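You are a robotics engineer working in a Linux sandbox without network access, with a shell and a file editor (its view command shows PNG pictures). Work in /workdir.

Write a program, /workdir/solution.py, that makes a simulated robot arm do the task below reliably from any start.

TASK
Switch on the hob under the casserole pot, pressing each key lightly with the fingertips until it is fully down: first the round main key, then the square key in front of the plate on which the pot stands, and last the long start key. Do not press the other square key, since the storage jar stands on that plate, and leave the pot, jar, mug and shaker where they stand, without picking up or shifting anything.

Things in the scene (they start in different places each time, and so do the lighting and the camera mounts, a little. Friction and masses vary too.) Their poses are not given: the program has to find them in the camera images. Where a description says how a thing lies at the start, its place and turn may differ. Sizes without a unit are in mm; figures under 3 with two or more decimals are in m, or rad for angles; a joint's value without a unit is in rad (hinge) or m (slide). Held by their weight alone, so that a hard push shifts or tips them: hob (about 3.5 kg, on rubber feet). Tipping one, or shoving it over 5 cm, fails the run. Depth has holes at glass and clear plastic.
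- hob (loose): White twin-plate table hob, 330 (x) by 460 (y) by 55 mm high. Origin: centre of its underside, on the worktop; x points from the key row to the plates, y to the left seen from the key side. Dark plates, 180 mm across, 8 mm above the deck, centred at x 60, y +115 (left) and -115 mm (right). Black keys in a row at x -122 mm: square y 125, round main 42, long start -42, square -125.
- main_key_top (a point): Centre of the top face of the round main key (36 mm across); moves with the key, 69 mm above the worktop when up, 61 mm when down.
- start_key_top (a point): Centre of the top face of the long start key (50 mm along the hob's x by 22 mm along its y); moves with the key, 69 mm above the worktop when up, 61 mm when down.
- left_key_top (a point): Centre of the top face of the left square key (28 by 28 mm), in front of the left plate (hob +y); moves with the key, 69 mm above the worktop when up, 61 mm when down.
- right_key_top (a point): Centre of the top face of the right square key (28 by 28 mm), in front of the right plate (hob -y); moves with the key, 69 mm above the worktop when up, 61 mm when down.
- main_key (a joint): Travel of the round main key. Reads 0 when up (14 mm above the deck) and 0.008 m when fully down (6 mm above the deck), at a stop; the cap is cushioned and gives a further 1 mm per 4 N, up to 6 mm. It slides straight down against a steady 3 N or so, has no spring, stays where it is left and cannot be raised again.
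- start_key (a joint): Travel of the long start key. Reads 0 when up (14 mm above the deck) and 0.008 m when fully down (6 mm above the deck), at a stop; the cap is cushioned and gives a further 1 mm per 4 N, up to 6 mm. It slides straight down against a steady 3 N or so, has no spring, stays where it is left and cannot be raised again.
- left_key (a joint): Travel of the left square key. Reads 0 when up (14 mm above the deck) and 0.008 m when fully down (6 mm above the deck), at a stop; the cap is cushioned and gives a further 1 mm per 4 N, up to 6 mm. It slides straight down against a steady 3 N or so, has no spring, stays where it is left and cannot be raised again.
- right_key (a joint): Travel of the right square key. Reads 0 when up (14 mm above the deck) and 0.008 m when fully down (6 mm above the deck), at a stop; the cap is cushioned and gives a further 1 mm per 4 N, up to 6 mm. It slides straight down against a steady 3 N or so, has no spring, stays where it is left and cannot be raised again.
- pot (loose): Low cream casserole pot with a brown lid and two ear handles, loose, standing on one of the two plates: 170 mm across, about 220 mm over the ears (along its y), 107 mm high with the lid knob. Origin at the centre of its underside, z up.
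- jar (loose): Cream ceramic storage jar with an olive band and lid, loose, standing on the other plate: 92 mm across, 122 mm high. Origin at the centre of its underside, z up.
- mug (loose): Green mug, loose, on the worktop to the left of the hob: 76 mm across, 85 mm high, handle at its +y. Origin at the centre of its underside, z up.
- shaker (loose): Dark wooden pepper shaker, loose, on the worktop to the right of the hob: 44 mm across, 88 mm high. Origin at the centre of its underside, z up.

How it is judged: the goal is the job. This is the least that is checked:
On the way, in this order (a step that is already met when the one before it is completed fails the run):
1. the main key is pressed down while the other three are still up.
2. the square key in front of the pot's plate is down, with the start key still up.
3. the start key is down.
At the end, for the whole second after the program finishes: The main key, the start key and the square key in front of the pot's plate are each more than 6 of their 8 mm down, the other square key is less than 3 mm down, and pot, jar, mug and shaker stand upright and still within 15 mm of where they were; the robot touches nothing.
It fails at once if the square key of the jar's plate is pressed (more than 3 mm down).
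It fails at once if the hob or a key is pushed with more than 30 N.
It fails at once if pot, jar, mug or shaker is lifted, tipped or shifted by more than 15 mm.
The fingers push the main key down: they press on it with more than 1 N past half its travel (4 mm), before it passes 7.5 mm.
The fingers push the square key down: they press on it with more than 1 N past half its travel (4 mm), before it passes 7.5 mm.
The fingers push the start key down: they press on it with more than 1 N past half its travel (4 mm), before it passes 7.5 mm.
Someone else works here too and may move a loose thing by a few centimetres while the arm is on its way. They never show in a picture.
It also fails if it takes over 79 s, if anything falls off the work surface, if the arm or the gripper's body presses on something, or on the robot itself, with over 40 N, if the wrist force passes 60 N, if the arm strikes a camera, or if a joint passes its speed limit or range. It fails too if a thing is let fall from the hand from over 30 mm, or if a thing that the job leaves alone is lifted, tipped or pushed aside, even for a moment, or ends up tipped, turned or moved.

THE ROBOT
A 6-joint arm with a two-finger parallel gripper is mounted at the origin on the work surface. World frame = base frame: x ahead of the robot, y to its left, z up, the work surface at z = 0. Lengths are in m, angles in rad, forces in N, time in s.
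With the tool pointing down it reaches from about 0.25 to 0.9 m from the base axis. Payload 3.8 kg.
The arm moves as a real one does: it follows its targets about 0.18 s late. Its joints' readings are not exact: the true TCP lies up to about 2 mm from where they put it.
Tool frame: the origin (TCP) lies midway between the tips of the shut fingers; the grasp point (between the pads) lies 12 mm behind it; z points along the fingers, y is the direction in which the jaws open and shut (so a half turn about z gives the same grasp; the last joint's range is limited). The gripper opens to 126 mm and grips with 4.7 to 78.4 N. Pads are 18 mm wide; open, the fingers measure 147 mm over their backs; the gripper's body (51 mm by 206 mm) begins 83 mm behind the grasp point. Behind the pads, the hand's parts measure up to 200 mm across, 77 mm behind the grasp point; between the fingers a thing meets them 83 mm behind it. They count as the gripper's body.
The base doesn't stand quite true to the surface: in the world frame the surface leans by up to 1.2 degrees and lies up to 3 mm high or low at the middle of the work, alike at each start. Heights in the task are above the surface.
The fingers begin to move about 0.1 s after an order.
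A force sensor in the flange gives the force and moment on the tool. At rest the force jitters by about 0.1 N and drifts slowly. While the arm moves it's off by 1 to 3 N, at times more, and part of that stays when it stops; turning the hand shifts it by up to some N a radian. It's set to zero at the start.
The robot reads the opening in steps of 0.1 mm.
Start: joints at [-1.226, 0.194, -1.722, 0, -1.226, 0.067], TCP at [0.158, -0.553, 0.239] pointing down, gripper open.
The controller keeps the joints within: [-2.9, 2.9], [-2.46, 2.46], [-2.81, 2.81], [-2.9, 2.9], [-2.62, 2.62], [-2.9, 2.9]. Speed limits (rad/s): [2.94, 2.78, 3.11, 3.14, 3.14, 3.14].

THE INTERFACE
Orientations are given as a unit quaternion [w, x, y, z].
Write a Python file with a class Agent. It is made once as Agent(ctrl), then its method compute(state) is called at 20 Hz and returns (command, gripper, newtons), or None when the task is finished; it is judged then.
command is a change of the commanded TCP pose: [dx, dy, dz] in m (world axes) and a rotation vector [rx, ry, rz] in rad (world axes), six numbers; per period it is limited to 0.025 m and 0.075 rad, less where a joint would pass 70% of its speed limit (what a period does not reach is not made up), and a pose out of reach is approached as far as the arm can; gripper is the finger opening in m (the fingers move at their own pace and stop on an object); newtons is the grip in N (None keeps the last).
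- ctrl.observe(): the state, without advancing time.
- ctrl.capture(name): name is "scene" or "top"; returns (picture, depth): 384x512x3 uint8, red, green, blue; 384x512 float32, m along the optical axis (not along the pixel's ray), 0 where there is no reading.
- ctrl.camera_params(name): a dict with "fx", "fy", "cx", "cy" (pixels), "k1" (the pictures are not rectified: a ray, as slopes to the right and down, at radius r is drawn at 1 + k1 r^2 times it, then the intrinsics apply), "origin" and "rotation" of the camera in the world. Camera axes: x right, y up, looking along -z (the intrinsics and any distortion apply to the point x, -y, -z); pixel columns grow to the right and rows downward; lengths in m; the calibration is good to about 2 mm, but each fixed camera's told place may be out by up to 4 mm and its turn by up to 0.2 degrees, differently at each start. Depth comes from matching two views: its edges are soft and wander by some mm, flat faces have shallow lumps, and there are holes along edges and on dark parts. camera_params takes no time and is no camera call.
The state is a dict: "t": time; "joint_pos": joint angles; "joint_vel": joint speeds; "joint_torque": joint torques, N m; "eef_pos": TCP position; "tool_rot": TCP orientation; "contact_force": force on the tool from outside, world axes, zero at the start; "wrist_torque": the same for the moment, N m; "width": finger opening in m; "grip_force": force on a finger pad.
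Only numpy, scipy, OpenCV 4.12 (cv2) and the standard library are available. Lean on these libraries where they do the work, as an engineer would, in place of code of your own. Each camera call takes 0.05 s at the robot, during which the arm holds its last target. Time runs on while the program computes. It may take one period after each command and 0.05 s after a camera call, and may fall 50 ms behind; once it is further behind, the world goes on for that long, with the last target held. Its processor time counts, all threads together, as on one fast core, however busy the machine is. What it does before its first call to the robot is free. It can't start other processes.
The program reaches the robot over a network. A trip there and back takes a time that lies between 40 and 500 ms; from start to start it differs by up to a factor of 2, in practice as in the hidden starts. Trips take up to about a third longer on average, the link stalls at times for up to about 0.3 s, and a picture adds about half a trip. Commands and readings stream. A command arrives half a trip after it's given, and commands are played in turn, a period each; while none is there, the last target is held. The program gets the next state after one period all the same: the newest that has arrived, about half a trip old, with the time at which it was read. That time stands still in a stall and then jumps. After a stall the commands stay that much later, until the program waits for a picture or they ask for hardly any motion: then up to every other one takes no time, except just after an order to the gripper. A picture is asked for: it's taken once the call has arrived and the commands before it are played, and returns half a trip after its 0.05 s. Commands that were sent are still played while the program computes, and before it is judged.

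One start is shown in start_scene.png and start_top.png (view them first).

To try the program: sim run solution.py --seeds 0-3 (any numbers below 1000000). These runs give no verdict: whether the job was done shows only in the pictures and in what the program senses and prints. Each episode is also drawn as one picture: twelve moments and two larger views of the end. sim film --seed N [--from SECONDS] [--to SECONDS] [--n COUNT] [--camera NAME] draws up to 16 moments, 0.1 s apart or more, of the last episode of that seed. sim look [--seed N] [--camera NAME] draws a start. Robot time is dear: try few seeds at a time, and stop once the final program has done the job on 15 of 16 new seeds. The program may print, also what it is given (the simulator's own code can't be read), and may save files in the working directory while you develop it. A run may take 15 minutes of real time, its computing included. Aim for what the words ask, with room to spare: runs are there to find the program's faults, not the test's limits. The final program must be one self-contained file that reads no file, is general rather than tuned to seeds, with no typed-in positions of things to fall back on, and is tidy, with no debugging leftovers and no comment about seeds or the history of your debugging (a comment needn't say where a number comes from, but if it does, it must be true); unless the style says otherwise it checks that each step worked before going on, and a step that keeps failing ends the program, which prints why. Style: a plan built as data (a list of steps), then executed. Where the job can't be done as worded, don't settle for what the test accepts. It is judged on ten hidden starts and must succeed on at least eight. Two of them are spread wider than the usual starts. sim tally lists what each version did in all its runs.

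View /workdir/start_scene.png

View /workdir/start_top.png

```bash
cd /workdir; ls -la; sim --help; sim run --help; python3 -c "import matplotlib; print(matplotlib.__version__)"; nproc
```

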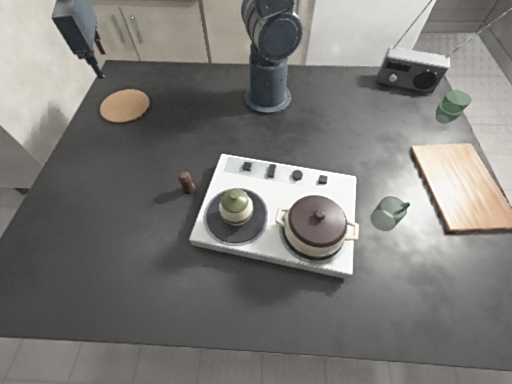

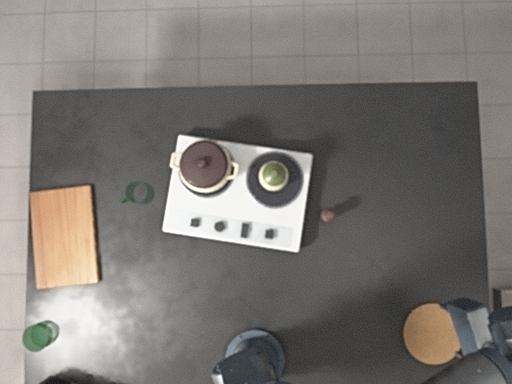

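```text
total 516
drwxr-xr-x  3 agent agent   4096 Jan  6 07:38 .
drwxr-xr-x 23 root  root    4096 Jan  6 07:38 ..
drwxr-xr-x  2 agent agent   4096 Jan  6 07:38 pics
-rw-r--r--  1 agent agent 244087 Jan  1  1970 start_scene.png
-rw-r--r--  1 agent agent 270075 Jan  1  1970 start_top.png
usage: sim [-h] {run,look,film,tally} ...

positional arguments:
  {run,look,film,tally}

options:
  -h, --help            show this help message and exit
usage: sim run [-h] [--seeds SEEDS] [--film] program

positional arguments:
  program

options:
  -h, --help     show this help message and exit
  --seeds SEEDS
  --film
4
Traceback (most recent call last):
  File "<string>", line 1, in <module>
    import matplotlib; print(matplotlib.__version__)
    ^^^^^^^^^^^^^^^^^
ModuleNotFoundError: No module named 'matplotlib'
```

```bash
cd /workdir; mkdir -p data; cat > grab.py <<'E'
import numpy as np, pickle, time, glob
class Agent:
    def __init__(s, ctrl): s.c=ctrl
    def compute(s, st):
        d={'st':st}
        for n in ('top','scene'):
            d[n]=[s.c.capture(n) for _ in range(2)]
            d[n+'_p']=s.c.camera_params(n)
            print(n, s.c.observe()['t'])
        k=len(glob.glob('/workdir/data/g*.pkl'))
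        pickle.dump(d,open('/workdir/data/g%d_%d.pkl'%(k,int(abs(d['top_p']['origin'][0])*1e6)),'wb'))
        print(st, d['top_p'], d['scene_p'])
        return None
E
sim run grab.py --seeds 0-5; ls data pics; sim look --help
```

```text
seed 0: ran (3.02 s)
  peaks (forces smoothed over 0.04 s; joint_speed as a share of its limit): {'wrist_N': 0.03, 'joint_speed': 0.0}
  printed:
    top 0.7167
    scene 1.6
    {'t': 0.0, 'joint_pos': array([-1.22579927e+00,  1.94196916e-01, -1.72383257e+00,  7.69288414e-05,
           -1.22570614e+00,  6.71942967e-02]), 'joint_vel': array([ 0.00096653, -0.00053664, -0.00205244, -0.00041878, -0.00128938,
           -0.00029626]), 'joint_torque': array([-9.36358124e-02, -4.94834146e+01,  2.36895303e+01, -9.55181711e-01,
            3.54851250e-02,  2.67528328e-02]), 'eef_pos': array([ 0.15743163, -0.55219806,  0.23741548]), 'tool_rot': array([-6.16853220e-04,  7.98190689e-01, -6.02403913e-01, -8.76858191e-04]), 'contact_force': array([0., 0., 0.]), 'wrist_torque': array([-5.36676866e-05, -7.55121496e-04,  4.56780846e-04]), 'grip_force': 0.0, 'width': 0.126208} {'fx': 396.11673253244214, 'fy': 396.11673253244214, 'cx': 257.1665957651613, 'cy': 192.034305426765, 'k1': -0.02170913930637408, 'origin': array([ 0.46409315, -0.06154856,  1.36720225]), 'rotation': array([ 0.71085549,  0.03028043, -0.01632935, -0.70249621])} {'fx': 277.17646582284647, 'fy': 277.17646582284647, 'cx': 254.71265132975148, 'cy': 191.56240866879253, 'k1': 0.019247575373283525, 'origin': array([ 0.99259314, -0.04243398,  0.79962059]), 'rotation': array([0.66724947, 0.1956295 , 0.18566494, 0.69428796])}
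seed 1: ran (3.13 s)
  peaks (forces smoothed over 0.04 s; joint_speed as a share of its limit): {'wrist_N': 0.03, 'joint_speed': 0.0}
  printed:
    top 0.75
    scene 1.7083
    {'t': 0.0, 'joint_pos': array([-1.22579669e+00,  1.94199281e-01, -1.72383616e+00,  7.43604036e-05,
           -1.22570541e+00,  6.72011218e-02]), 'joint_vel': array([-0.00031133,  0.00036416, -0.00177989,  0.00027338,  0.00226649,
            0.0013161 ]), 'joint_torque': array([ -0.07916826, -49.57089983,  23.72255032,  -0.94527391,
             0.10920856,   0.06219438]), 'eef_pos': array([ 0.15743168, -0.55219628,  0.23741252]), 'tool_rot': array([-6.17270847e-04,  7.98189671e-01, -6.02405258e-01, -8.79712610e-04]), 'contact_force': array([0., 0., 0.]), 'wrist_torque': array([0.00875229, 0.00583452, 0.00329796]), 'grip_force': 0.0, 'width': 0.126208} {'fx': 396.11673253244214, 'fy': 396.11673253244214, 'cx': 257.1665957651613, 'cy': 192.034305426765, 'k1': -0.02170913930637408, 'origin': array([ 0.46581337, -0.04132067,  1.35104266]), 'rotation': array([ 0.71178709,  0.02284152, -0.02547604, -0.70156139])} {'fx': 277.17646582284647, 'fy': 277.17646582284647, 'cx': 254.71265132975148, 'cy': 191.56240866879253, 'k1': 0.019247575373283525, 'origin': array([ 0.97589672, -0.02231894,  0.80246766]), 'rotation': array([0.66223273, 0.17292814, 0.17747751, 0.70713889])}
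seed 2: ran (3.08 s)
  peaks (forces smoothed over 0.04 s; joint_speed as a share of its limit): {'wrist_N': 0.03, 'joint_speed': 0.0}
  printed:
    top 0.75
    scene 1.6583
    {'t': 0.0, 'joint_pos': array([-1.22579321e+00,  1.94199369e-01, -1.72383450e+00,  7.66882184e-05,
           -1.22570822e+00,  6.72031919e-02]), 'joint_vel': array([-0.00054177, -0.00078956,  0.00097318,  0.00101701,  0.0013711 ,
           -0.00165502]), 'joint_torque': array([-9.33961423e-02, -4.96297084e+01,  2.36869231e+01, -9.56511710e-01,
            4.15388080e-02, -4.79911429e-02]), 'eef_pos': array([ 0.15743426, -0.55219533,  0.23741315]), 'tool_rot': array([-6.18523009e-04,  7.98189855e-01, -6.02405013e-01, -8.79632150e-04]), 'contact_force': array([0., 0., 0.]), 'wrist_torque': array([-0.00013436,  0.00127152,  0.00095884]), 'grip_force': 0.0, 'width': 0.126208} {'fx': 396.11673253244214, 'fy': 396.11673253244214, 'cx': 257.1665957651613, 'cy': 192.034305426765, 'k1': -0.02170913930637408, 'origin': array([ 0.46187049, -0.06899969,  1.34956148]), 'rotation': array([ 0.70695512,  0.03778834, -0.00550844, -0.70622671])} {'fx': 277.17646582284647, 'fy': 277.17646582284647, 'cx': 254.71265132975148, 'cy': 191.56240866879253, 'k1': 0.019247575373283525, 'origin': array([ 0.96573325, -0.01774794,  0.79677803]), 'rotation': array([0.65915277, 0.18634507, 0.17777214, 0.70653394])}
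seed 3: ran (2.86 s)
  peaks (forces smoothed over 0.04 s; joint_speed as a share of its limit): {'wrist_N': 0.03, 'joint_speed': 0.0}
  printed:
    top 0.6583
    scene 1.45
    {'t': 0.0, 'joint_pos': array([-1.22579572e+00,  1.94198905e-01, -1.72383708e+00,  7.63949819e-05,
           -1.22570194e+00,  6.71997622e-02]), 'joint_vel': array([-8.46084281e-04,  9.61695681e-04,  3.09117179e-07,  1.38484865e-03,
           -1.13634667e-04, -1.22106796e-03]), 'joint_torque': array([-1.49235013e-01, -4.97285125e+01,  2.36718929e+01, -8.81663191e-01,
            7.30212603e-02, -9.50094172e-03]), 'eef_pos': array([ 0.15743308, -0.55219658,  0.23741218]), 'tool_rot': array([-6.17269501e-04,  7.98190166e-01, -6.02404604e-01, -8.77962173e-04]), 'contact_force': array([0., 0., 0.]), 'wrist_torque': array([-0.00689019,  0.00107919,  0.00525257]), 'grip_force': 0.0, 'width': 0.126208} {'fx': 396.11673253244214, 'fy': 396.11673253244214, 'cx': 257.1665957651613, 'cy': 192.034305426765, 'k1': -0.02170913930637408, 'origin': array([ 0.49172907, -0.07454085,  1.38162105]), 'rotation': array([ 0.71169775,  0.02001795, -0.00099125, -0.70219984])} {'fx': 277.17646582284647, 'fy': 277.17646582284647, 'cx': 254.71265132975148, 'cy': 191.56240866879253, 'k1': 0.019247575373283525, 'origin': array([ 0.98225693, -0.01761224,  0.79611714]), 'rotation': array([0.64808554, 0.18480062, 0.19102623, 0.71368259])}
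seed 4: ran (3.08 s)
  peaks (forces smoothed over 0.04 s; joint_speed as a share of its limit): {'wrist_N': 0.03, 'joint_speed': 0.0}
  printed:
    top 0.7583
    scene 1.6583
    {'t': 0.0, 'joint_pos': array([-1.22579608e+00,  1.94199390e-01, -1.72383523e+00,  7.84639871e-05,
           -1.22570487e+00,  6.71995863e-02]), 'joint_vel': array([-0.00015948,  0.000476  , -0.00072752, -0.00047455, -0.00060147,
            0.0001433 ]), 'joint_torque': array([-1.05031128e-01, -4.96814726e+01,  2.36715941e+01, -9.30054770e-01,
           -1.81259340e-02, -3.64418830e-02]), 'eef_pos': array([ 0.15743348, -0.55219629,  0.2374127 ]), 'tool_rot': array([-6.18514033e-04,  7.98189898e-01, -6.02404958e-01, -8.78086442e-04]), 'contact_force': array([0., 0., 0.]), 'wrist_torque': array([ 0.00122227, -0.00228604,  0.01069757]), 'grip_force': 0.0, 'width': 0.126208} {'fx': 396.11673253244214, 'fy': 396.11673253244214, 'cx': 257.1665957651613, 'cy': 192.034305426765, 'k1': -0.02170913930637408, 'origin': array([ 0.48101116, -0.06939386,  1.37437804]), 'rotation': array([-0.69686279, -0.02917177,  0.01571918,  0.71643853])} {'fx': 277.17646582284647, 'fy': 277.17646582284647, 'cx': 254.71265132975148, 'cy': 191.56240866879253, 'k1': 0.019247575373283525, 'origin': array([ 1.00742362, -0.02770597,  0.79001702]), 'rotation': array([0.64617557, 0.20979942, 0.20537944, 0.70445768])}
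seed 5: ran (2.74 s)
  peaks (forces smoothed over 0.04 s; joint_speed as a share of its limit): {'wrist_N': 0.03, 'joint_speed': 0.0}
  printed:
    top 0.7333
    scene 1.3417
    {'t': 0.0, 'joint_pos': array([-1.22579552e+00,  1.94196654e-01, -1.72383590e+00,  7.24600223e-05,
           -1.22570438e+00,  6.71963441e-02]), 'joint_vel': array([ 0.0005446 ,  0.00198863, -0.00110281, -0.00129901,  0.00082093,
           -0.00032531]), 'joint_torque': array([-9.84319778e-02, -4.98037486e+01,  2.36047707e+01, -8.99304903e-01,
           -3.60321018e-02,  3.11268271e-02]), 'eef_pos': array([ 0.15743198, -0.55219699,  0.23741424]), 'tool_rot': array([-6.15452619e-04,  7.98191657e-01, -6.02402630e-01, -8.78562338e-04]), 'contact_force': array([0., 0., 0.]), 'wrist_torque': array([-0.01029524, -0.00362095, -0.00087833]), 'grip_force': 0.0, 'width': 0.126208} {'fx': 396.11673253244214, 'fy': 396.11673253244214, 'cx': 257.1665957651613, 'cy': 192.034305426765, 'k1': -0.02170913930637408, 'origin': array([ 0.46887071, -0.06148905,  1.38208133]), 'rotation': array([-0.70470007, -0.02470406,  0.01520728,  0.70891202])} {'fx': 277.17646582284647, 'fy': 277.17646582284647, 'cx': 254.71265132975148, 'cy': 191.56240866879253, 'k1': 0.019247575373283525, 'origin': array([ 1.00380224, -0.02402593,  0.79687485]), 'rotation': array([0.651969  , 0.19181338, 0.19372018, 0.70754261])}
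6 run
data:
g0_491729.pkl
g1_464093.pkl
g2_465813.pkl
g3_461870.pkl
g4_468870.pkl
g5_481011.pkl

pics:
usage: sim look [-h] [--seed SEED] [--camera CAMERA]

options:
  -h, --help       show this help message and exit
  --seed SEED
  --camera CAMERA
```

```bash
cd /workdir; cat > v.py <<'E'
import numpy as np, pickle, glob, cv2
from scipy.spatial.transform import Rotation as R
def cloud(dep,p):
    v,u=np.mgrid[:384,:512]
    x=(u-p['cx'])/p['fx'];y=(v-p['cy'])/p['fy']
    a,b=x,y
    for _ in range(5):
        s=1+p['k1']*(a*a+b*b);a,b=x/s,y/s
    P=np.stack([a*dep,-b*dep,-dep],-1)
    q=p['rotation'];return P@R.from_quat([*q[1:],q[0]]).as_matrix().T+p['origin']
if __name__=='__main__':
  fs=sorted(glob.glob('data/g*.pkl'))
  for n in ('top','scene'):
    cv2.imwrite(n+'_all.png',np.vstack([np.hstack([pickle.load(open(f,'rb'))[n][0][0][...,::-1] for f in fs[i:i+3]]) for i in (0,3)]))
  d=pickle.load(open(fs[1],'rb'));o=[]
  for n in ('top','scene'):
    im,dep=d[n][0];P=cloud(dep,d[n+'_p'])
    h=cv2.applyColorMap(np.clip((P[...,2]+.01)/.12*255,0,255).astype('u1'),cv2.COLORMAP_TURBO);h[dep==0]=0
    o.append(np.hstack([cv2.resize(a[100:300,130:400],None,fx=3,fy=3,interpolation=0) for a in (im[...,::-1],h)]))
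  cv2.imwrite('z.png',np.vstack(o))
E
python3 v.py
```

View /workdir/top_all.png

View /workdir/scene_all.png

View /workdir/z.png

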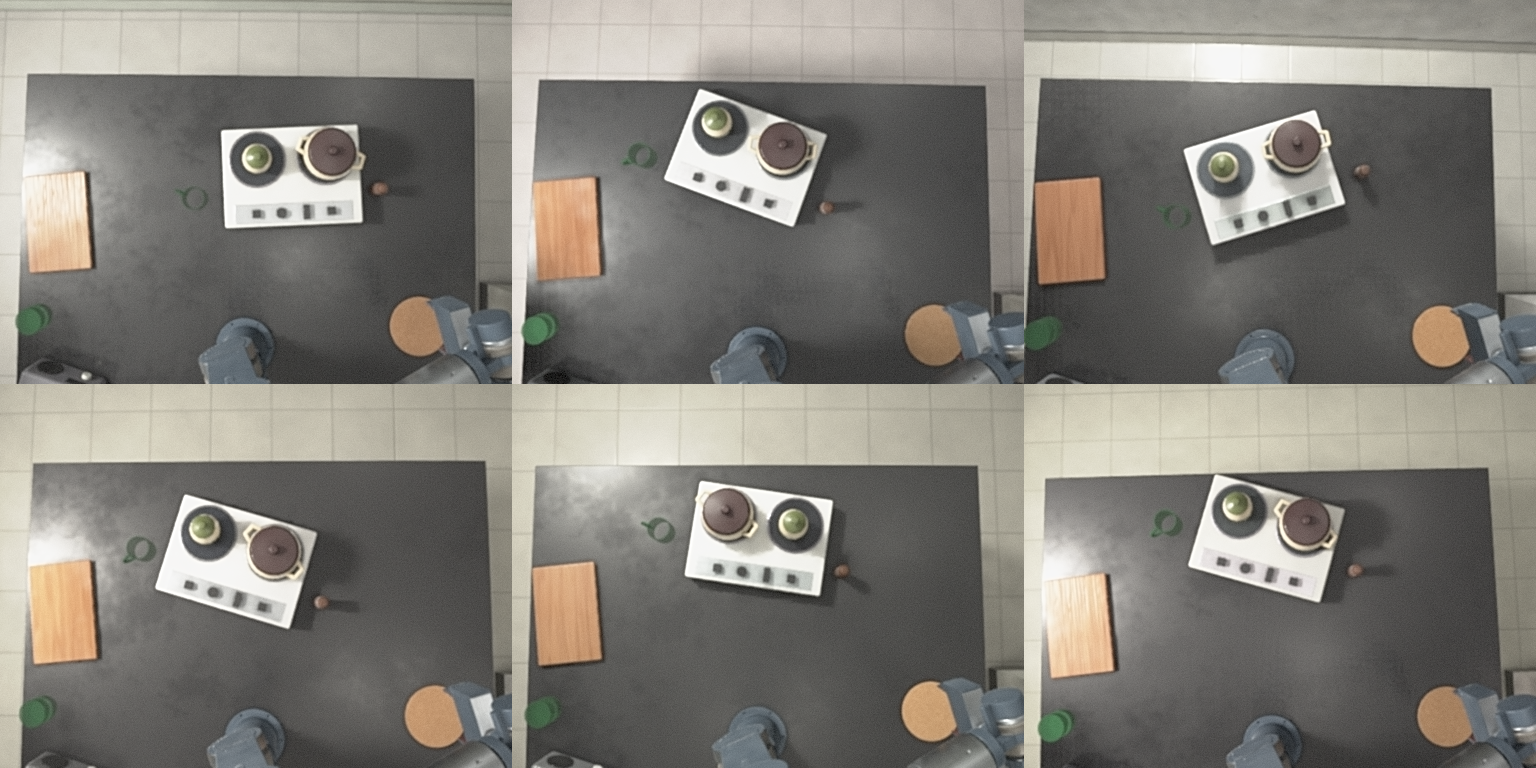

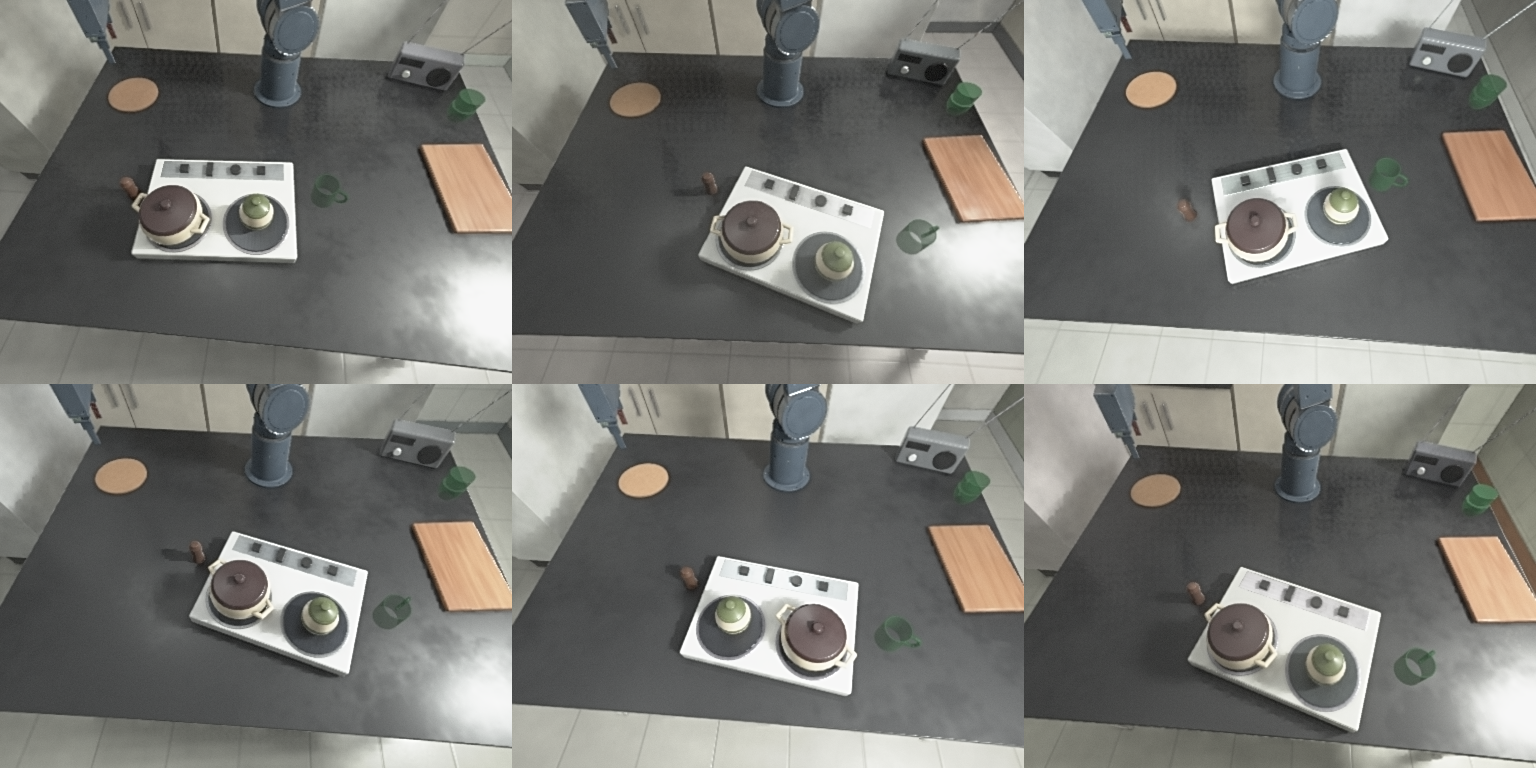

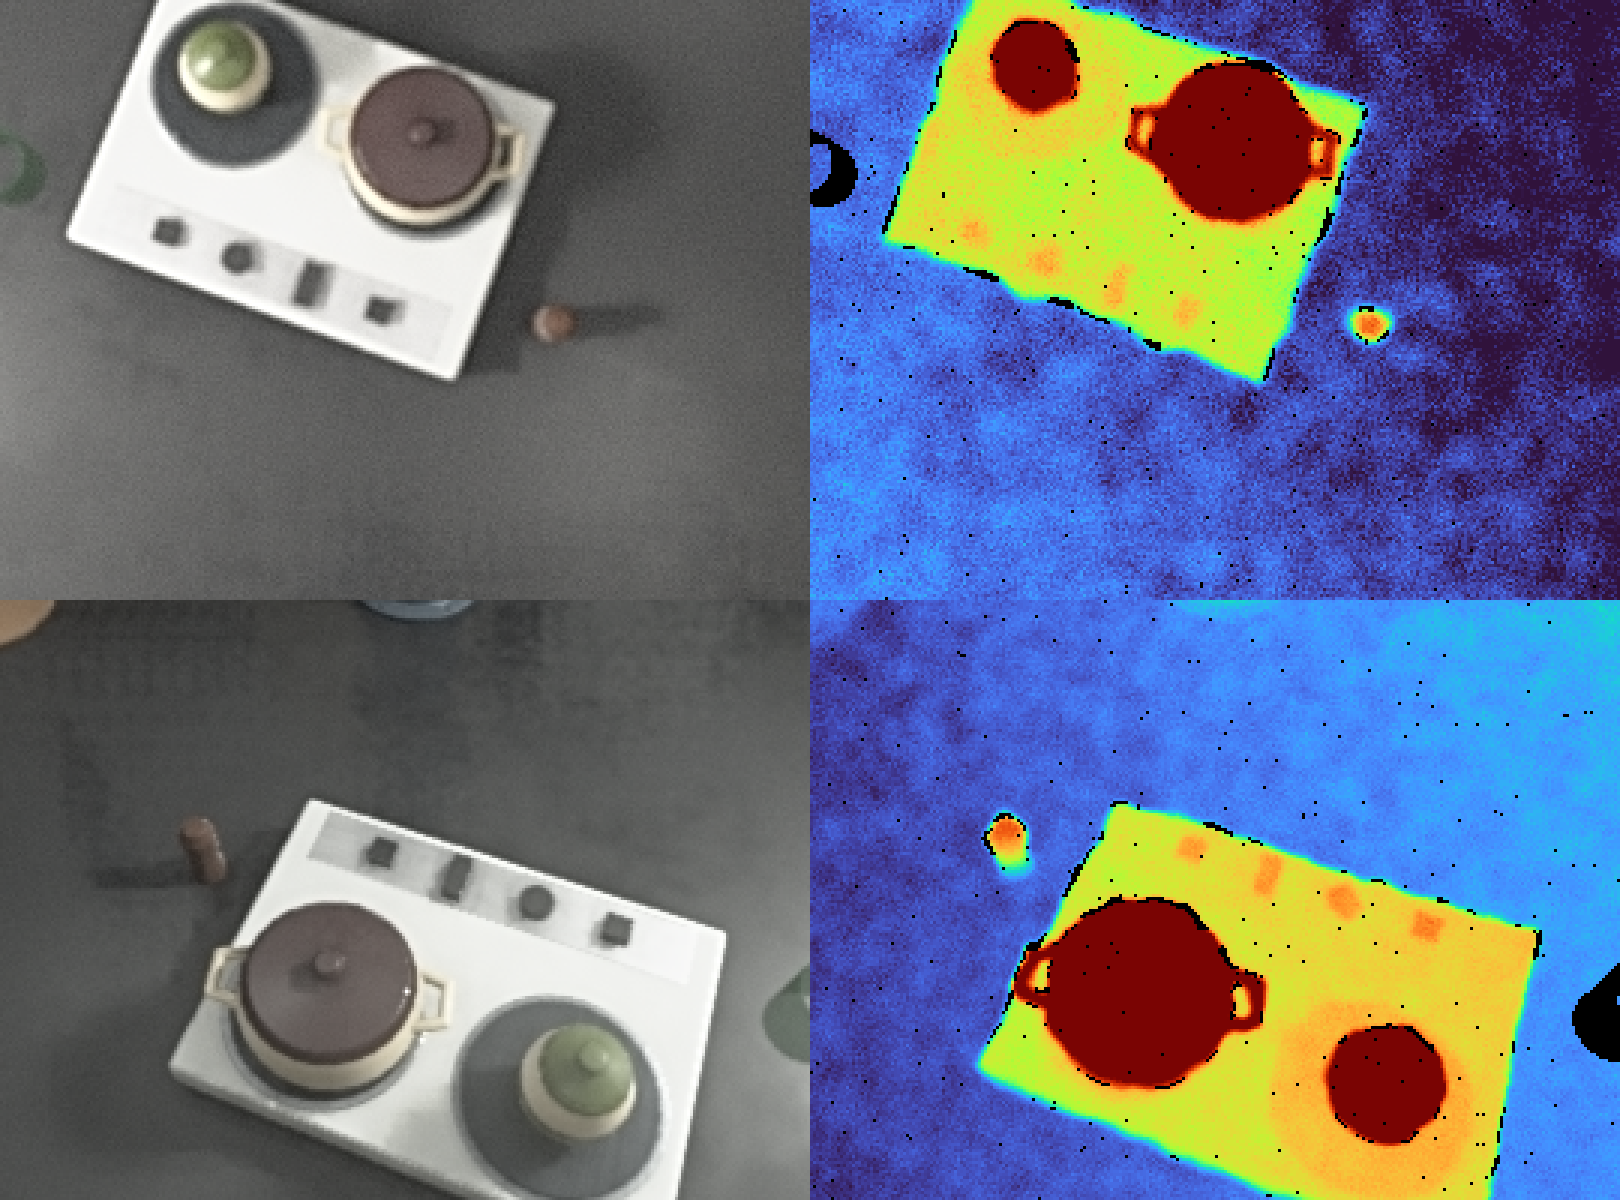

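```bash
cd /workdir; cat > a.py <<'E'
from v import *
np.set_printoptions(precision=2,suppress=True,linewidth=160)
def plane(P):
    c=np.zeros(3);m=np.ones(len(P),bool);A=np.c_[P[:,0]-.5,P[:,1],np.ones(len(P))]
    c[2]=np.median(P[:,2])
    for t in (.02,.01,.006,.005):
        m=abs(A@c-P[:,2])<t;c=np.linalg.lstsq(A[m],P[m,2],rcond=None)[0]
    return c,np.std((A@c-P[:,2])[m])
def proj(W,p):
    q=p['rotation'];C=(W-p['origin'])@R.from_quat([*q[1:],q[0]]).as_matrix()
    x,y=C[...,0]/-C[...,2],C[...,1]/C[...,2];s=1+p['k1']*(x*x+y*y)
    return (p['fx']*x*s+p['cx']).astype('f4'),(p['fy']*y*s+p['cy']).astype('f4')
for f in sorted(glob.glob('data/g*.pkl')):
  d=pickle.load(open(f,'rb'));K={}
  for n in ('top','scene'):
    im,dep=d[n][0];p=d[n+'_p'];P=cloud(dep,p)
    ok=(dep>0)&(P[...,0]>.15)&(P[...,0]<.85)&(abs(P[...,1])<.5)
    c,s=plane(P[ok&(abs(P[...,2])<.025)])
    h=P[...,2]-(c[0]*(P[...,0]-.5)+c[1]*P[...,1]+c[2])
    m=ok&(abs(h-.055)<.012)&(im.min(2)>150);m=cv2.erode(m.astype('u1'),np.ones((5,5)))>0
    c2,s2=plane(P[m])
    X,Y=np.mgrid[.2:.9:.001,-.5:.5:.001];dz=np.median(h[m])
    Z=c[0]*(X-.5)+c[1]*Y+c[2]+dz+.007
    g=cv2.remap(im,*proj(np.stack([X,Y,Z],-1),p),1).mean(2)
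    N,L,S,C=cv2.connectedComponentsWithStats((g<125).astype('u1'))
    k=[]
    for i in range(N):
        if 500<S[i,4]<2200:
            ring=cv2.dilate((L==i).astype('u1'),np.ones((19,19)))-cv2.dilate((L==i).astype('u1'),np.ones((11,11)))
            if g[ring>0].mean()>160:k.append([C[i,1]+200,C[i,0]-500])
    K[n]=np.array(sorted(k,key=lambda a:a[1]))
    print(f,n,c*1e3,round(s*1e3,1),'deck',c2*1e3,round(s2*1e3,1),round(dz*1e3,1),K[n].ravel(), np.linalg.norm(np.diff(K[n],axis=0),axis=1))
  if K['top'].shape==K['scene'].shape: print('   diff',(K['top']-K['scene']).mean(0))
E
python3 a.py
```

```text
data/g0_491729.pkl top [-8.85 17.74 -4.35] 2.5 deck [-5.98 19.54 51.84] 2.5 56.0 [ 473.33 -287.44  468.36 -204.57  463.44 -120.76  458.86  -37.5 ] [83.02 83.95 83.39]
data/g0_491729.pkl scene [-6.32 17.12 -2.04] 1.9 deck [-6.48 19.44 53.56] 1.7 55.4 [ 476.6  -286.25  472.15 -203.74  627.06 -184.33  466.29 -119.27  462.14  -37.33] [ 82.63 156.12 173.44  82.04]
data/g1_464093.pkl top [-9.62 18.41  1.07] 2.5 deck [-10.06  18.11  56.66] 2.5 55.6 [513.74 -32.96 541.3   44.85 569.67 124.58 597.48 201.7 ] [82.54 84.63 81.99]
data/g1_464093.pkl scene [-7.25 21.11  6.85] 1.9 deck [-6.6  21.94 61.81] 1.6 55.1 [519.18 -34.57 546.49  42.25 574.15 122.66 602.36 199.82] [81.53 85.04 82.15]
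   diff [-4.99  2.  ]
data/g2_465813.pkl top [-7.04 22.69 -2.03] 2.5 deck [-11.86  19.3   53.65] 2.4 55.4 [501.74 -66.74 475.33  13.34 451.46  92.88] [84.33 83.04]
data/g2_465813.pkl scene [-4.75 19.47 -8.87] 1.9 deck [-5.71 18.42 47.11] 1.7 55.9 [ 535.41 -147.68  505.6   -70.18  756.66  -36.12  478.7     9.59  455.07   89.86] [ 83.03 253.37 281.7   83.68]
data/g3_461870.pkl top [-7.03 18.66 -0.92] 2.5 deck [-6.02 17.85 54.33] 2.5 55.2 [441.14 -26.96 465.02  52.46 488.65 133.35 511.93 213.44] [82.93 84.27 83.4 ]
data/g3_461870.pkl scene [-7.84 20.91 -1.3 ] 1.9 deck [-8.14 21.67 54.24] 1.7 55.6 [437.11 -27.33 462.37  50.11 485.01 133.23 508.44 214.19] [81.46 86.15 84.28]
   diff [3.45 0.52]
data/g4_468870.pkl top [-6.84 18.91 -5.47] 2.5 deck [-8.95 18.35 49.92] 2.5 55.1 [ 534.33 -117.72  547.57  -35.25  758.12    6.04  559.98   48.06  668.23   76.06  570.98  129.05] [ 83.52 214.55 202.55 111.81 110.74]
data/g4_468870.pkl scene [-7.6  17.66 -2.17] 1.9 deck [-10.62  18.19  54.12] 1.7 55.8 [ 536.24 -119.98  549.72  -37.97  561.7    47.14  573.52  128.46] [83.11 85.94 82.18]
data/g5_481011.pkl top [-7.69 18.67 -6.42] 2.6 deck [-13.71  12.52  49.74] 2.5 55.3 [546.82 -85.9  571.18  -6.43 596.29  73.91 619.91 153.17] [83.12 84.17 82.7 ]
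data/g5_481011.pkl scene [-7.83 18.06  2.06] 1.9 deck [-9.95 19.41 57.72] 1.7 55.4 [552.37 -87.16 575.6   -8.61 600.01  73.   624.46 152.18] [81.92 85.17 82.87]
   diff [-4.56  1.34]
```

```bash
cd /workdir; cat > solution.py <<'E'
"""Switch on the hob under the pot: main key, the pot's square key, start key.

Both cameras locate the hob while the arm is out of the way. The scene camera
looks again before and after each press, in case the hob has been moved. Each
key is pushed with the shut fingertips until its cushioned stop is felt.
"""
from dataclasses import dataclass
from itertools import combinations

import cv2
import numpy as np
from scipy.spatial.transform import Rotation

# The hob in its own frame (m); heights are above the worktop.
HOB_SIZE = np.array([0.330, 0.460])
DECK_HEIGHT = 0.055
KEY_UP, KEY_DOWN = 0.069, 0.061
KEYS = {"left": (-0.122, 0.125), "main": (-0.122, 0.042),
        "start": (-0.122, -0.042), "right": (-0.122, -0.125)}
KEY_AREA = {"left": 0.028 ** 2, "main": np.pi * 0.018 ** 2,
            "start": 0.050 * 0.022, "right": 0.028 ** 2}
PLATES = {"left": (0.060, 0.115), "right": (0.060, -0.115)}

# Motion.
PERIOD = 0.05
SPEED, TURN_SPEED = 0.25, 0.7   # peak, m/s and rad/s
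CRUISE_HEIGHT = 0.24            # fingertips clear the pot and the jar
HOVER_HEIGHT = KEY_UP + 0.035   # the scene camera sees the keys below the hand
APPROACH_HEIGHT = KEY_UP + 0.010
AIM_TOLERANCE = 0.004

# Pressing.
CUSHION = 4000.0                # N/m
STOP_FORCE = 8.0                # well above the 3 N that slides a key
FORCE_CEILING = 14.0
PRESS_SPEED = 0.005
PRESS_TIMEOUT = 12.0

ATTEMPTS = 3
DEADLINE = 74.0


class StepFailed(Exception):
    """A step did not have the effect it should have."""


# ------------------------------------------------------------------ geometry

def from_wxyz(quaternion):
    return Rotation.from_quat(np.roll(quaternion, -1))


def turn(yaw):
    c, s = np.cos(yaw), np.sin(yaw)
    return np.array([[c, -s], [s, c]])


def plane_z(plane, xy):
    return xy @ plane[:2] + plane[2]


@dataclass
class Hob:
    """Place and turn of the hob, and the worktop plane z = a x + b y + c."""
    xy: np.ndarray
    yaw: float
    plane: np.ndarray

    def to_world(self, local, height):
        xy = np.asarray(local) @ turn(self.yaw).T + self.xy
        return np.concatenate([xy, (plane_z(self.plane, xy) + height)[..., None]], -1)

    def to_local(self, xy):
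        return (xy - self.xy) @ turn(self.yaw)

    def key_points(self):
        return self.to_world(list(KEYS.values()), KEY_UP)[:, :2]


def fit_pose(local, world):
    """Least-squares place and turn that carry the local points to the world points."""
    a, b = local - local.mean(0), world - world.mean(0)
    yaw = np.arctan2(np.sum(a[:, 0] * b[:, 1] - a[:, 1] * b[:, 0]), np.sum(a * b))
    return world.mean(0) - turn(yaw) @ local.mean(0), yaw


# ---------------------------------------------------------------- perception

class View:
    """One picture, with a world point for each pixel."""

    def __init__(self, ctrl, name):
        self.name = name
        picture, depth = ctrl.capture(name)
        cam = ctrl.camera_params(name)
        self.origin = np.asarray(cam["origin"])
        self.axes = from_wxyz(cam["rotation"]).as_matrix() * [1, -1, -1]
        self.focal = np.array([cam["fx"], cam["fy"]])
        self.centre = np.array([cam["cx"], cam["cy"]])
        self.k1 = cam["k1"]
        self.grey = cv2.cvtColor(picture, cv2.COLOR_RGB2GRAY).astype(np.float32)

        pixels = np.stack(np.meshgrid(*map(np.arange, depth.shape[::-1])), -1)
        matrix = np.array([[cam["fx"], 0, cam["cx"]], [0, cam["fy"], cam["cy"]], [0, 0, 1]])
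        rays = cv2.undistortPoints(pixels.reshape(-1, 1, 2).astype(np.float32), matrix,
                                   np.array([self.k1, 0, 0, 0])).reshape(*depth.shape, 2)
        self.points = (np.dstack([rays * depth[..., None], depth]) @ self.axes.T) + self.origin
        self.points[depth <= 0] = np.nan
        x, y = self.points[..., 0], self.points[..., 1]
        self.in_reach = (x > 0.12) & (np.hypot(x, y) < 1.1)

    def sample(self, image, world):
        """Values of an image at a grid of world points."""
        cam = (world - self.origin) @ self.axes
        rays = cam[..., :2] / cam[..., 2:]
        rays *= 1 + self.k1 * np.sum(rays ** 2, -1, keepdims=True)
        pixels = (rays * self.focal + self.centre).astype(np.float32)
        return cv2.remap(image.astype(np.float32), pixels, None, cv2.INTER_LINEAR,
                         borderValue=float("nan"))

    def heights(self, plane):
        return self.points[..., 2] - plane_z(plane, self.points[..., :2])


def find_worktop(view):
    points = view.points[view.in_reach & (np.abs(view.points[..., 2]) < 0.03)][::7]
    if len(points) < 500:
        raise StepFailed(f"the {view.name} camera does not see the worktop")
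    design = np.c_[points[:, :2], np.ones(len(points))]
    near = np.ones(len(points), bool)
    for band in (0.015, 0.008, 0.005, 0.005):
        plane = np.linalg.lstsq(design[near], points[near, 2], rcond=None)[0]
        near = np.abs(design @ plane - points[:, 2]) < band
    return plane


def find_outline(view, plane):
    """Rough pose of the hob from its deck, with the key row on either long side."""
    level = view.in_reach & (np.abs(view.heights(plane) - DECK_HEIGHT - 0.003) < 0.014)
    level = cv2.morphologyEx(level.astype(np.uint8), cv2.MORPH_OPEN, np.ones((3, 3)))
    count, labels, stats, _ = cv2.connectedComponentsWithStats(level)
    for label in 1 + np.argsort(-stats[1:count, cv2.CC_STAT_AREA])[:3]:
        deck = view.points[labels == label][:, :2].astype(np.float32)
        centre, size, angle = cv2.minAreaRect(deck)
        if np.all(np.abs(np.sort(size) - HOB_SIZE) < 0.05):
            yaw = np.radians(angle) + (np.pi / 2 if size[0] > size[1] else 0)
            return [Hob(np.array(centre), yaw + flip, plane) for flip in (0, np.pi)]
    raise StepFailed(f"the {view.name} camera does not see the hob")


def find_keys(view, hob):
    """World xy of the unhidden dark patches that lie about where the keys should."""
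    cell = 0.001
    offsets = np.stack(np.meshgrid(*2 * [np.arange(-50, 51) * cell], indexing="ij"), -1)
    heights = view.heights(hob.plane)
    found = {}
    for name, place in KEYS.items():
        # A key's silhouette is centred on the point half way up it.
        grid = hob.to_world(place + offsets, (DECK_HEIGHT + KEY_UP) / 2 - 0.002)
        grey, height = view.sample(view.grey, grid), view.sample(heights, grid)
        on_deck = np.abs(height - DECK_HEIGHT - 0.005) < 0.018
        if on_deck.mean() < 0.4:
            continue
        black, light = np.percentile(grey[on_deck], [2, 60])
        if black > 0.7 * light:
            continue
        dark = (grey < black + 0.4 * (light - black)).astype(np.uint8)
        dark = cv2.morphologyEx(dark, cv2.MORPH_OPEN, np.ones((7, 7)))
        count, labels, stats, _ = cv2.connectedComponentsWithStats(dark)
        for label in range(1, count):
            patch = labels == label
            if (0.55 < patch.sum() * cell ** 2 / KEY_AREA[name] < 1.8
                    and np.linalg.norm(offsets[patch].mean(0)) < 0.03
                    and not np.any(height[patch] > KEY_UP + 0.015)):
                found[name] = grid[patch].mean(0)[:2]
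    return found


def fit_keys(found, plane):
    """The hob that fits the most key patches (three at least), or None."""
    for count in (4, 3):
        fits = []
        for names in combinations(found, count):
            local = np.array([KEYS[name] for name in names])
            world = np.array([found[name] for name in names])
            hob = Hob(*fit_pose(local, world), plane)
            fits.append((np.linalg.norm(hob.to_local(world) - local, axis=1).max(), hob))
        if fits:
            error, hob = min(fits, key=lambda fit: fit[0])
            if error < 0.004:
                return hob
    return None


def find_hob(view):
    plane = find_worktop(view)
    for rough in find_outline(view, plane):
        if find_pot(view, rough):
            hob = fit_keys(find_keys(view, rough), plane)
            if hob:
                return hob
    raise StepFailed(f"the {view.name} camera does not make out the keys")


def find_pot(view, hob):
    """Which plate bears the pot, told from the jar by its width; None if unclear."""
    height = view.heights(hob.plane)
    tall = view.points[(height > 0.11) & (height < 0.20)][:, :2]
    local = hob.to_local(tall)
    area = {}
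    for side, plate in PLATES.items():
        near = local[np.linalg.norm(local - plate, axis=1) < 0.11]
        area[side] = len(np.unique(np.floor(near / 0.006) @ [1000, 1]))
    pot, jar = sorted(area, key=area.get, reverse=True)
    return pot if area[pot] > 1.5 * area[jar] > 0 else None


def key_rise(view, hob, name):
    """How far the top of a key stands above the deck around it."""
    height = view.heights(hob.plane)
    level = np.abs(height - DECK_HEIGHT - 0.005) < 0.02
    height = height[level]
    x, y = np.abs(hob.to_local(view.points[level][:, :2]) - KEYS[name]).T
    top = height[(x < 0.010) & (y < 0.008)]
    deck = height[(x < 0.025) & (y > 0.027) & (y < 0.050)]
    if len(top) < 8 or len(deck) < 30:
        raise StepFailed(f"the {name} key is hidden")
    return np.median(top) - np.median(deck)


# --------------------------------------------------------------------- agent

class Agent:
    """Runs the plan. Steps are generators that yield one command per period."""

    def __init__(self, ctrl):
        self.ctrl = ctrl
        self.state = ctrl.observe()
        self.home = self.pose()
        self.target = self.home      # where the commands sent so far lead
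        self.hob = None              # best estimate, in the world
        self.scene_error = None      # add to the scene camera's key positions
        self.pot_side = None
        self.plan = [
            (self.survey,),
            (self.press, "main"),
            (self.press, "pot"),
            (self.press, "start"),
        ]
        self.program = self.execute()

    def compute(self, state):
        self.state = state
        command = next(self.program, None)
        return None if command is None else (command, 0.0, 30.0)

    def execute(self):
        for step, *args in self.plan:
            label = " ".join([step.__name__, *args])
            for attempt in range(1, ATTEMPTS + 1):
                try:
                    yield from step(*args)
                    break
                except StepFailed as reason:
                    print(f"{label}, attempt {attempt}: {reason}")
                    if attempt == ATTEMPTS or self.state["t"] > DEADLINE:
                        print(f"Giving up at '{label}': {reason}")
                        yield from self.withdraw()
                        return
        yield from self.withdraw()
        print(f"Hob switched on under the pot ({self.pot_side} plate).")

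    # ---- steps

    def survey(self):
        """Find the hob and the pot with both cameras, from the start pose."""
        yield from self.hold(1)
        views = [View(self.ctrl, name) for name in ("top", "scene")]
        top, scene = hobs = [find_hob(view) for view in views]
        sides = {find_pot(view, hob) for view, hob in zip(views, hobs)}
        if len(sides) != 1 or None in sides:
            raise StepFailed("the cameras do not agree on the pot's plate")
        if np.abs(top.key_points() - scene.key_points()).max() > 0.02:
            raise StepFailed("the cameras do not agree on the hob's place")
        keys = (top.key_points() + scene.key_points()) / 2
        self.hob = Hob(*fit_pose(np.array(list(KEYS.values())), keys),
                       (top.plane + scene.plane) / 2)
        self.scene_error = (keys - scene.key_points()).mean(0)
        self.pot_side = sides.pop()

    def press(self, role):
        """Push one key fully down and check that it is."""
        name = self.pot_side if role == "pot" else role
        yield from self.aim(name)
        yield from self.move_over(name, APPROACH_HEIGHT)
        try:
            yield from self.push(name)
        finally:
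            yield from self.move_over(name, HOVER_HEIGHT)
        view, seen = self.look()
        print(name, [round(1000 * key_rise(view, seen, n), 1) for n in KEYS])

    def withdraw(self):
        if self.hob is not None:
            position, rotation = self.target
            yield from self.move(np.r_[position[:2], CRUISE_HEIGHT], rotation)

    # ---- parts of steps

    def look(self):
        view = View(self.ctrl, "scene")
        seen = find_hob(view)
        self.hob = Hob(seen.xy + self.scene_error, seen.yaw, self.hob.plane)
        return view, seen

    def aim(self, name):
        """Hover over a key until a fresh picture shows it under the fingertips."""
        if self.target[0][2] > CRUISE_HEIGHT - 0.03:
            yield from self.move_over(name, CRUISE_HEIGHT)
            self.look()
            yield from self.move_over(name, CRUISE_HEIGHT)
        for _ in range(4):
            yield from self.move_over(name, HOVER_HEIGHT)
            self.look()
            key = self.hob.to_world(KEYS[name], KEY_UP)
            if np.linalg.norm(key[:2] - self.state["eef_pos"][:2]) < AIM_TOLERANCE:
                return
        raise StepFailed(f"the fingers do not come to rest over the {name} key")

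    def push(self, name):
        forces = []
        for _ in range(5):
            yield from self.hold(1)
            forces.append(self.state["contact_force"][2])
        zero = np.mean(forces)
        floor = self.hob.to_world(KEYS[name], KEY_DOWN)[2] - 0.012
        sent = self.state["eef_pos"][2]
        start = self.state["t"]
        while True:
            z, force = self.state["eef_pos"][2], self.state["contact_force"][2] - zero
            if force > STOP_FORCE:
                return
            if z < floor or self.state["t"] > start + PRESS_TIMEOUT:
                raise StepFailed(f"the stop of the {name} key was not felt")
            limit = z - (FORCE_CEILING - max(force, 3.0)) / CUSHION
            step = np.clip(sent - limit, 0, PRESS_SPEED * PERIOD)
            sent -= step
            yield self.command(self.target[0] - [0, 0, step], self.target[1])

    # ---- motion

    def pose(self):
        return np.array(self.state["eef_pos"]), from_wxyz(self.state["tool_rot"])

    def command(self, position, rotation):
        change = np.r_[position - self.target[0], (rotation * self.target[1].inv()).as_rotvec()]
        self.target = position, rotation
        return change

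    def hold(self, periods):
        for _ in range(periods):
            yield np.zeros(6)

    def move_over(self, name, height):
        """The hand's long side lies along the key row, clear of the pot and the jar."""
        yaw = (self.hob.yaw + np.pi / 2) % np.pi - np.pi / 2
        yield from self.move(self.hob.to_world(KEYS[name], height),
                             Rotation.from_euler("xz", [np.pi, yaw]))

    def move(self, position, rotation):
        """Go to a pose in a straight line, then trim what is left of the error."""
        for _ in range(3):
            yield from self.glide(position, rotation)
            yield from self.settle()
            self.target = self.pose()
            if (np.linalg.norm(position - self.target[0]) < 0.0015
                    and (rotation * self.target[1].inv()).magnitude() < 0.02):
                return
        if np.linalg.norm(position - self.target[0]) > AIM_TOLERANCE:
            raise StepFailed("the arm does not reach its target")

    def glide(self, position, rotation):
        start, start_rotation = self.target
        shift, twist = position - start, (rotation * start_rotation.inv()).as_rotvec()
        distance = np.linalg.norm(shift)
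        duration = max(1.5 * distance / SPEED, 1.5 * np.linalg.norm(twist) / TURN_SPEED,
                       3.0 * np.sqrt(distance), PERIOD)
        for u in np.linspace(0, 1, 1 + int(np.ceil(duration / PERIOD)))[1:]:
            s = u * u * (3 - 2 * u)
            yield self.command(start + s * shift, Rotation.from_rotvec(s * twist) * start_rotation)

    def settle(self):
        """Wait until readings taken after the last command show the arm at rest."""
        earliest = self.state["t"] + 0.8
        while True:
            yield from self.hold(1)
            t = self.state["t"]
            if t > earliest + 1.5 or (t > earliest and np.abs(self.state["joint_vel"]).max() < 0.006):
                return
E
cat > wrap.txt <<'E'

import pickle, time as _t
_A=Agent
class _C:
    def __init__(s,c): s.c=c; s.caps=[]
    def observe(s): return s.c.observe()
    def camera_params(s,n): return s.c.camera_params(n)
    def capture(s,n):
        r=s.c.capture(n); s.caps.append((n,r,s.c.camera_params(n),s.c.observe())); return r
class Agent(_A):
    def __init__(s,c): super().__init__(_C(c)); s.log=[]
    def compute(s,st):
        r=None
        try: r=super().compute(st)
        finally:
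            s.log.append((st,None if r is None else r[0],s.target[0],s.hob and (s.hob.xy,s.hob.yaw,s.hob.plane)))
            if r is None:
                f='/workdir/data/r%d.pkl'%int(s.ctrl.camera_params('top')['origin'][0]*1e6)
                pickle.dump((s.log,s.ctrl.caps),open(f,'wb')); print(f)
        return r
E
cat > off.py <<'E'
import pickle,glob,time,numpy as np
from solution import *
np.set_printoptions(precision=1,suppress=True,linewidth=160)
class C:
    def __init__(s,r,p): s.r,s.p=r,p
    def capture(s,n): return s.r
    def camera_params(s,n): return s.p
if __name__=='__main__':
  for f in sorted(glob.glob('data/g*.pkl')):
    d=pickle.load(open(f,'rb'))
    for n in ('top','scene'):
      for r in d[n]:
        t=time.process_time();v=View(C(r,d[n+'_p']),n)
        try:
            h=find_hob(v);print(f,n,h.key_points()[1]*1e3,round(np.degrees(h.yaw),1),find_pot(v,h),len(find_keys(v,h)),np.array([key_rise(v,h,k) for k in KEYS])*1e3,round(time.process_time()-t,2))
        except StepFailed as e: print(f,n,e)
E
python3 off.py
```

```text
data/g0_491729.pkl top [ 463.5 -121.4] 3.3 right 4 [ 8.6 10.2  8.9  9.7] 0.17
data/g0_491729.pkl top [ 463.5 -121.3] 3.3 right 4 [ 9.7 12.8  8.9 10.3] 0.04
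data/g0_491729.pkl scene [ 464.7 -118.9] 3.4 right 4 [14.  15.5 14.1 11.9] 0.04
data/g0_491729.pkl scene [ 464.8 -118.8] 3.4 right 4 [13.  13.5 12.7 11.4] 0.04
data/g1_464093.pkl top [569.9 123.7] -19.7 right 4 [ 9.1 11.6 11.6 12.3] 0.05
data/g1_464093.pkl top [569.8 123.7] -19.6 right 4 [10.3 12.8 11.5 10.5] 0.05
data/g1_464093.pkl scene [573.6 122.1] -19.6 right 4 [14.  13.  12.1 14. ] 0.05
data/g1_464093.pkl scene [573.6 122.1] -19.6 right 4 [13.2 12.9 12.9 14.2] 0.05
data/g2_465813.pkl top [476.5  13.6] 18.3 right 4 [14.4  8.6  7.5 12.3] 0.04
data/g2_465813.pkl top [476.5  13.7] 18.3 right 4 [14.3 11.1  7.5 13.3] 0.04
data/g2_465813.pkl scene [478.2  10.1] 18.3 right 4 [13.3 14.3 13.5 12.7] 0.04
data/g2_465813.pkl scene [477.8  10. ] 18.1 right 4 [13.1 14.  13.9 14. ] 0.04
data/g3_461870.pkl top [488.2 132.1] -16.3 right 4 [11.7 11.5 10.7 11.4] 0.05
data/g3_461870.pkl top [488.1 132.1] -16.4 right 4 [14.1 10.2 13.5 10.5] 0.05
data/g3_461870.pkl scene [483.2 134. ] -16.4 right 4 [13.2 16.4 11.1 10.4] 0.05
data/g3_461870.pkl scene [483.2 133.9] -16.4 right 4 [12.  15.7 12.2 14.2] 0.05
data/g4_468870.pkl top [559.1  47.3] -8.4 left 4 [ 8.1 14.2 10.6 15. ] 0.05
data/g4_468870.pkl top [559.   47.1] -8.4 left 4 [15.5 12.9 11.6 12.9] 0.05
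data/g4_468870.pkl scene [559.1  45.1] -8.5 left 4 [12.7 11.1 14.7 13.2] 0.05
data/g4_468870.pkl scene [559.1  45.1] -8.6 left 4 [10.4 11.4 12.9 12.9] 0.05
data/g5_481011.pkl top [595.9  73.2] -17.0 right 4 [13.  10.7 12.8  8.2] 0.05
data/g5_481011.pkl top [595.9  73.2] -17.0 right 4 [11.3 11.7 14.3  8.5] 0.05
data/g5_481011.pkl scene [598.7  72.4] -16.8 right 4 [11.9 12.1 12.7 13.6] 0.05
data/g5_481011.pkl scene [598.8  72.5] -16.7 right 4 [11.8 14.3 12.4 13.5] 0.05
```

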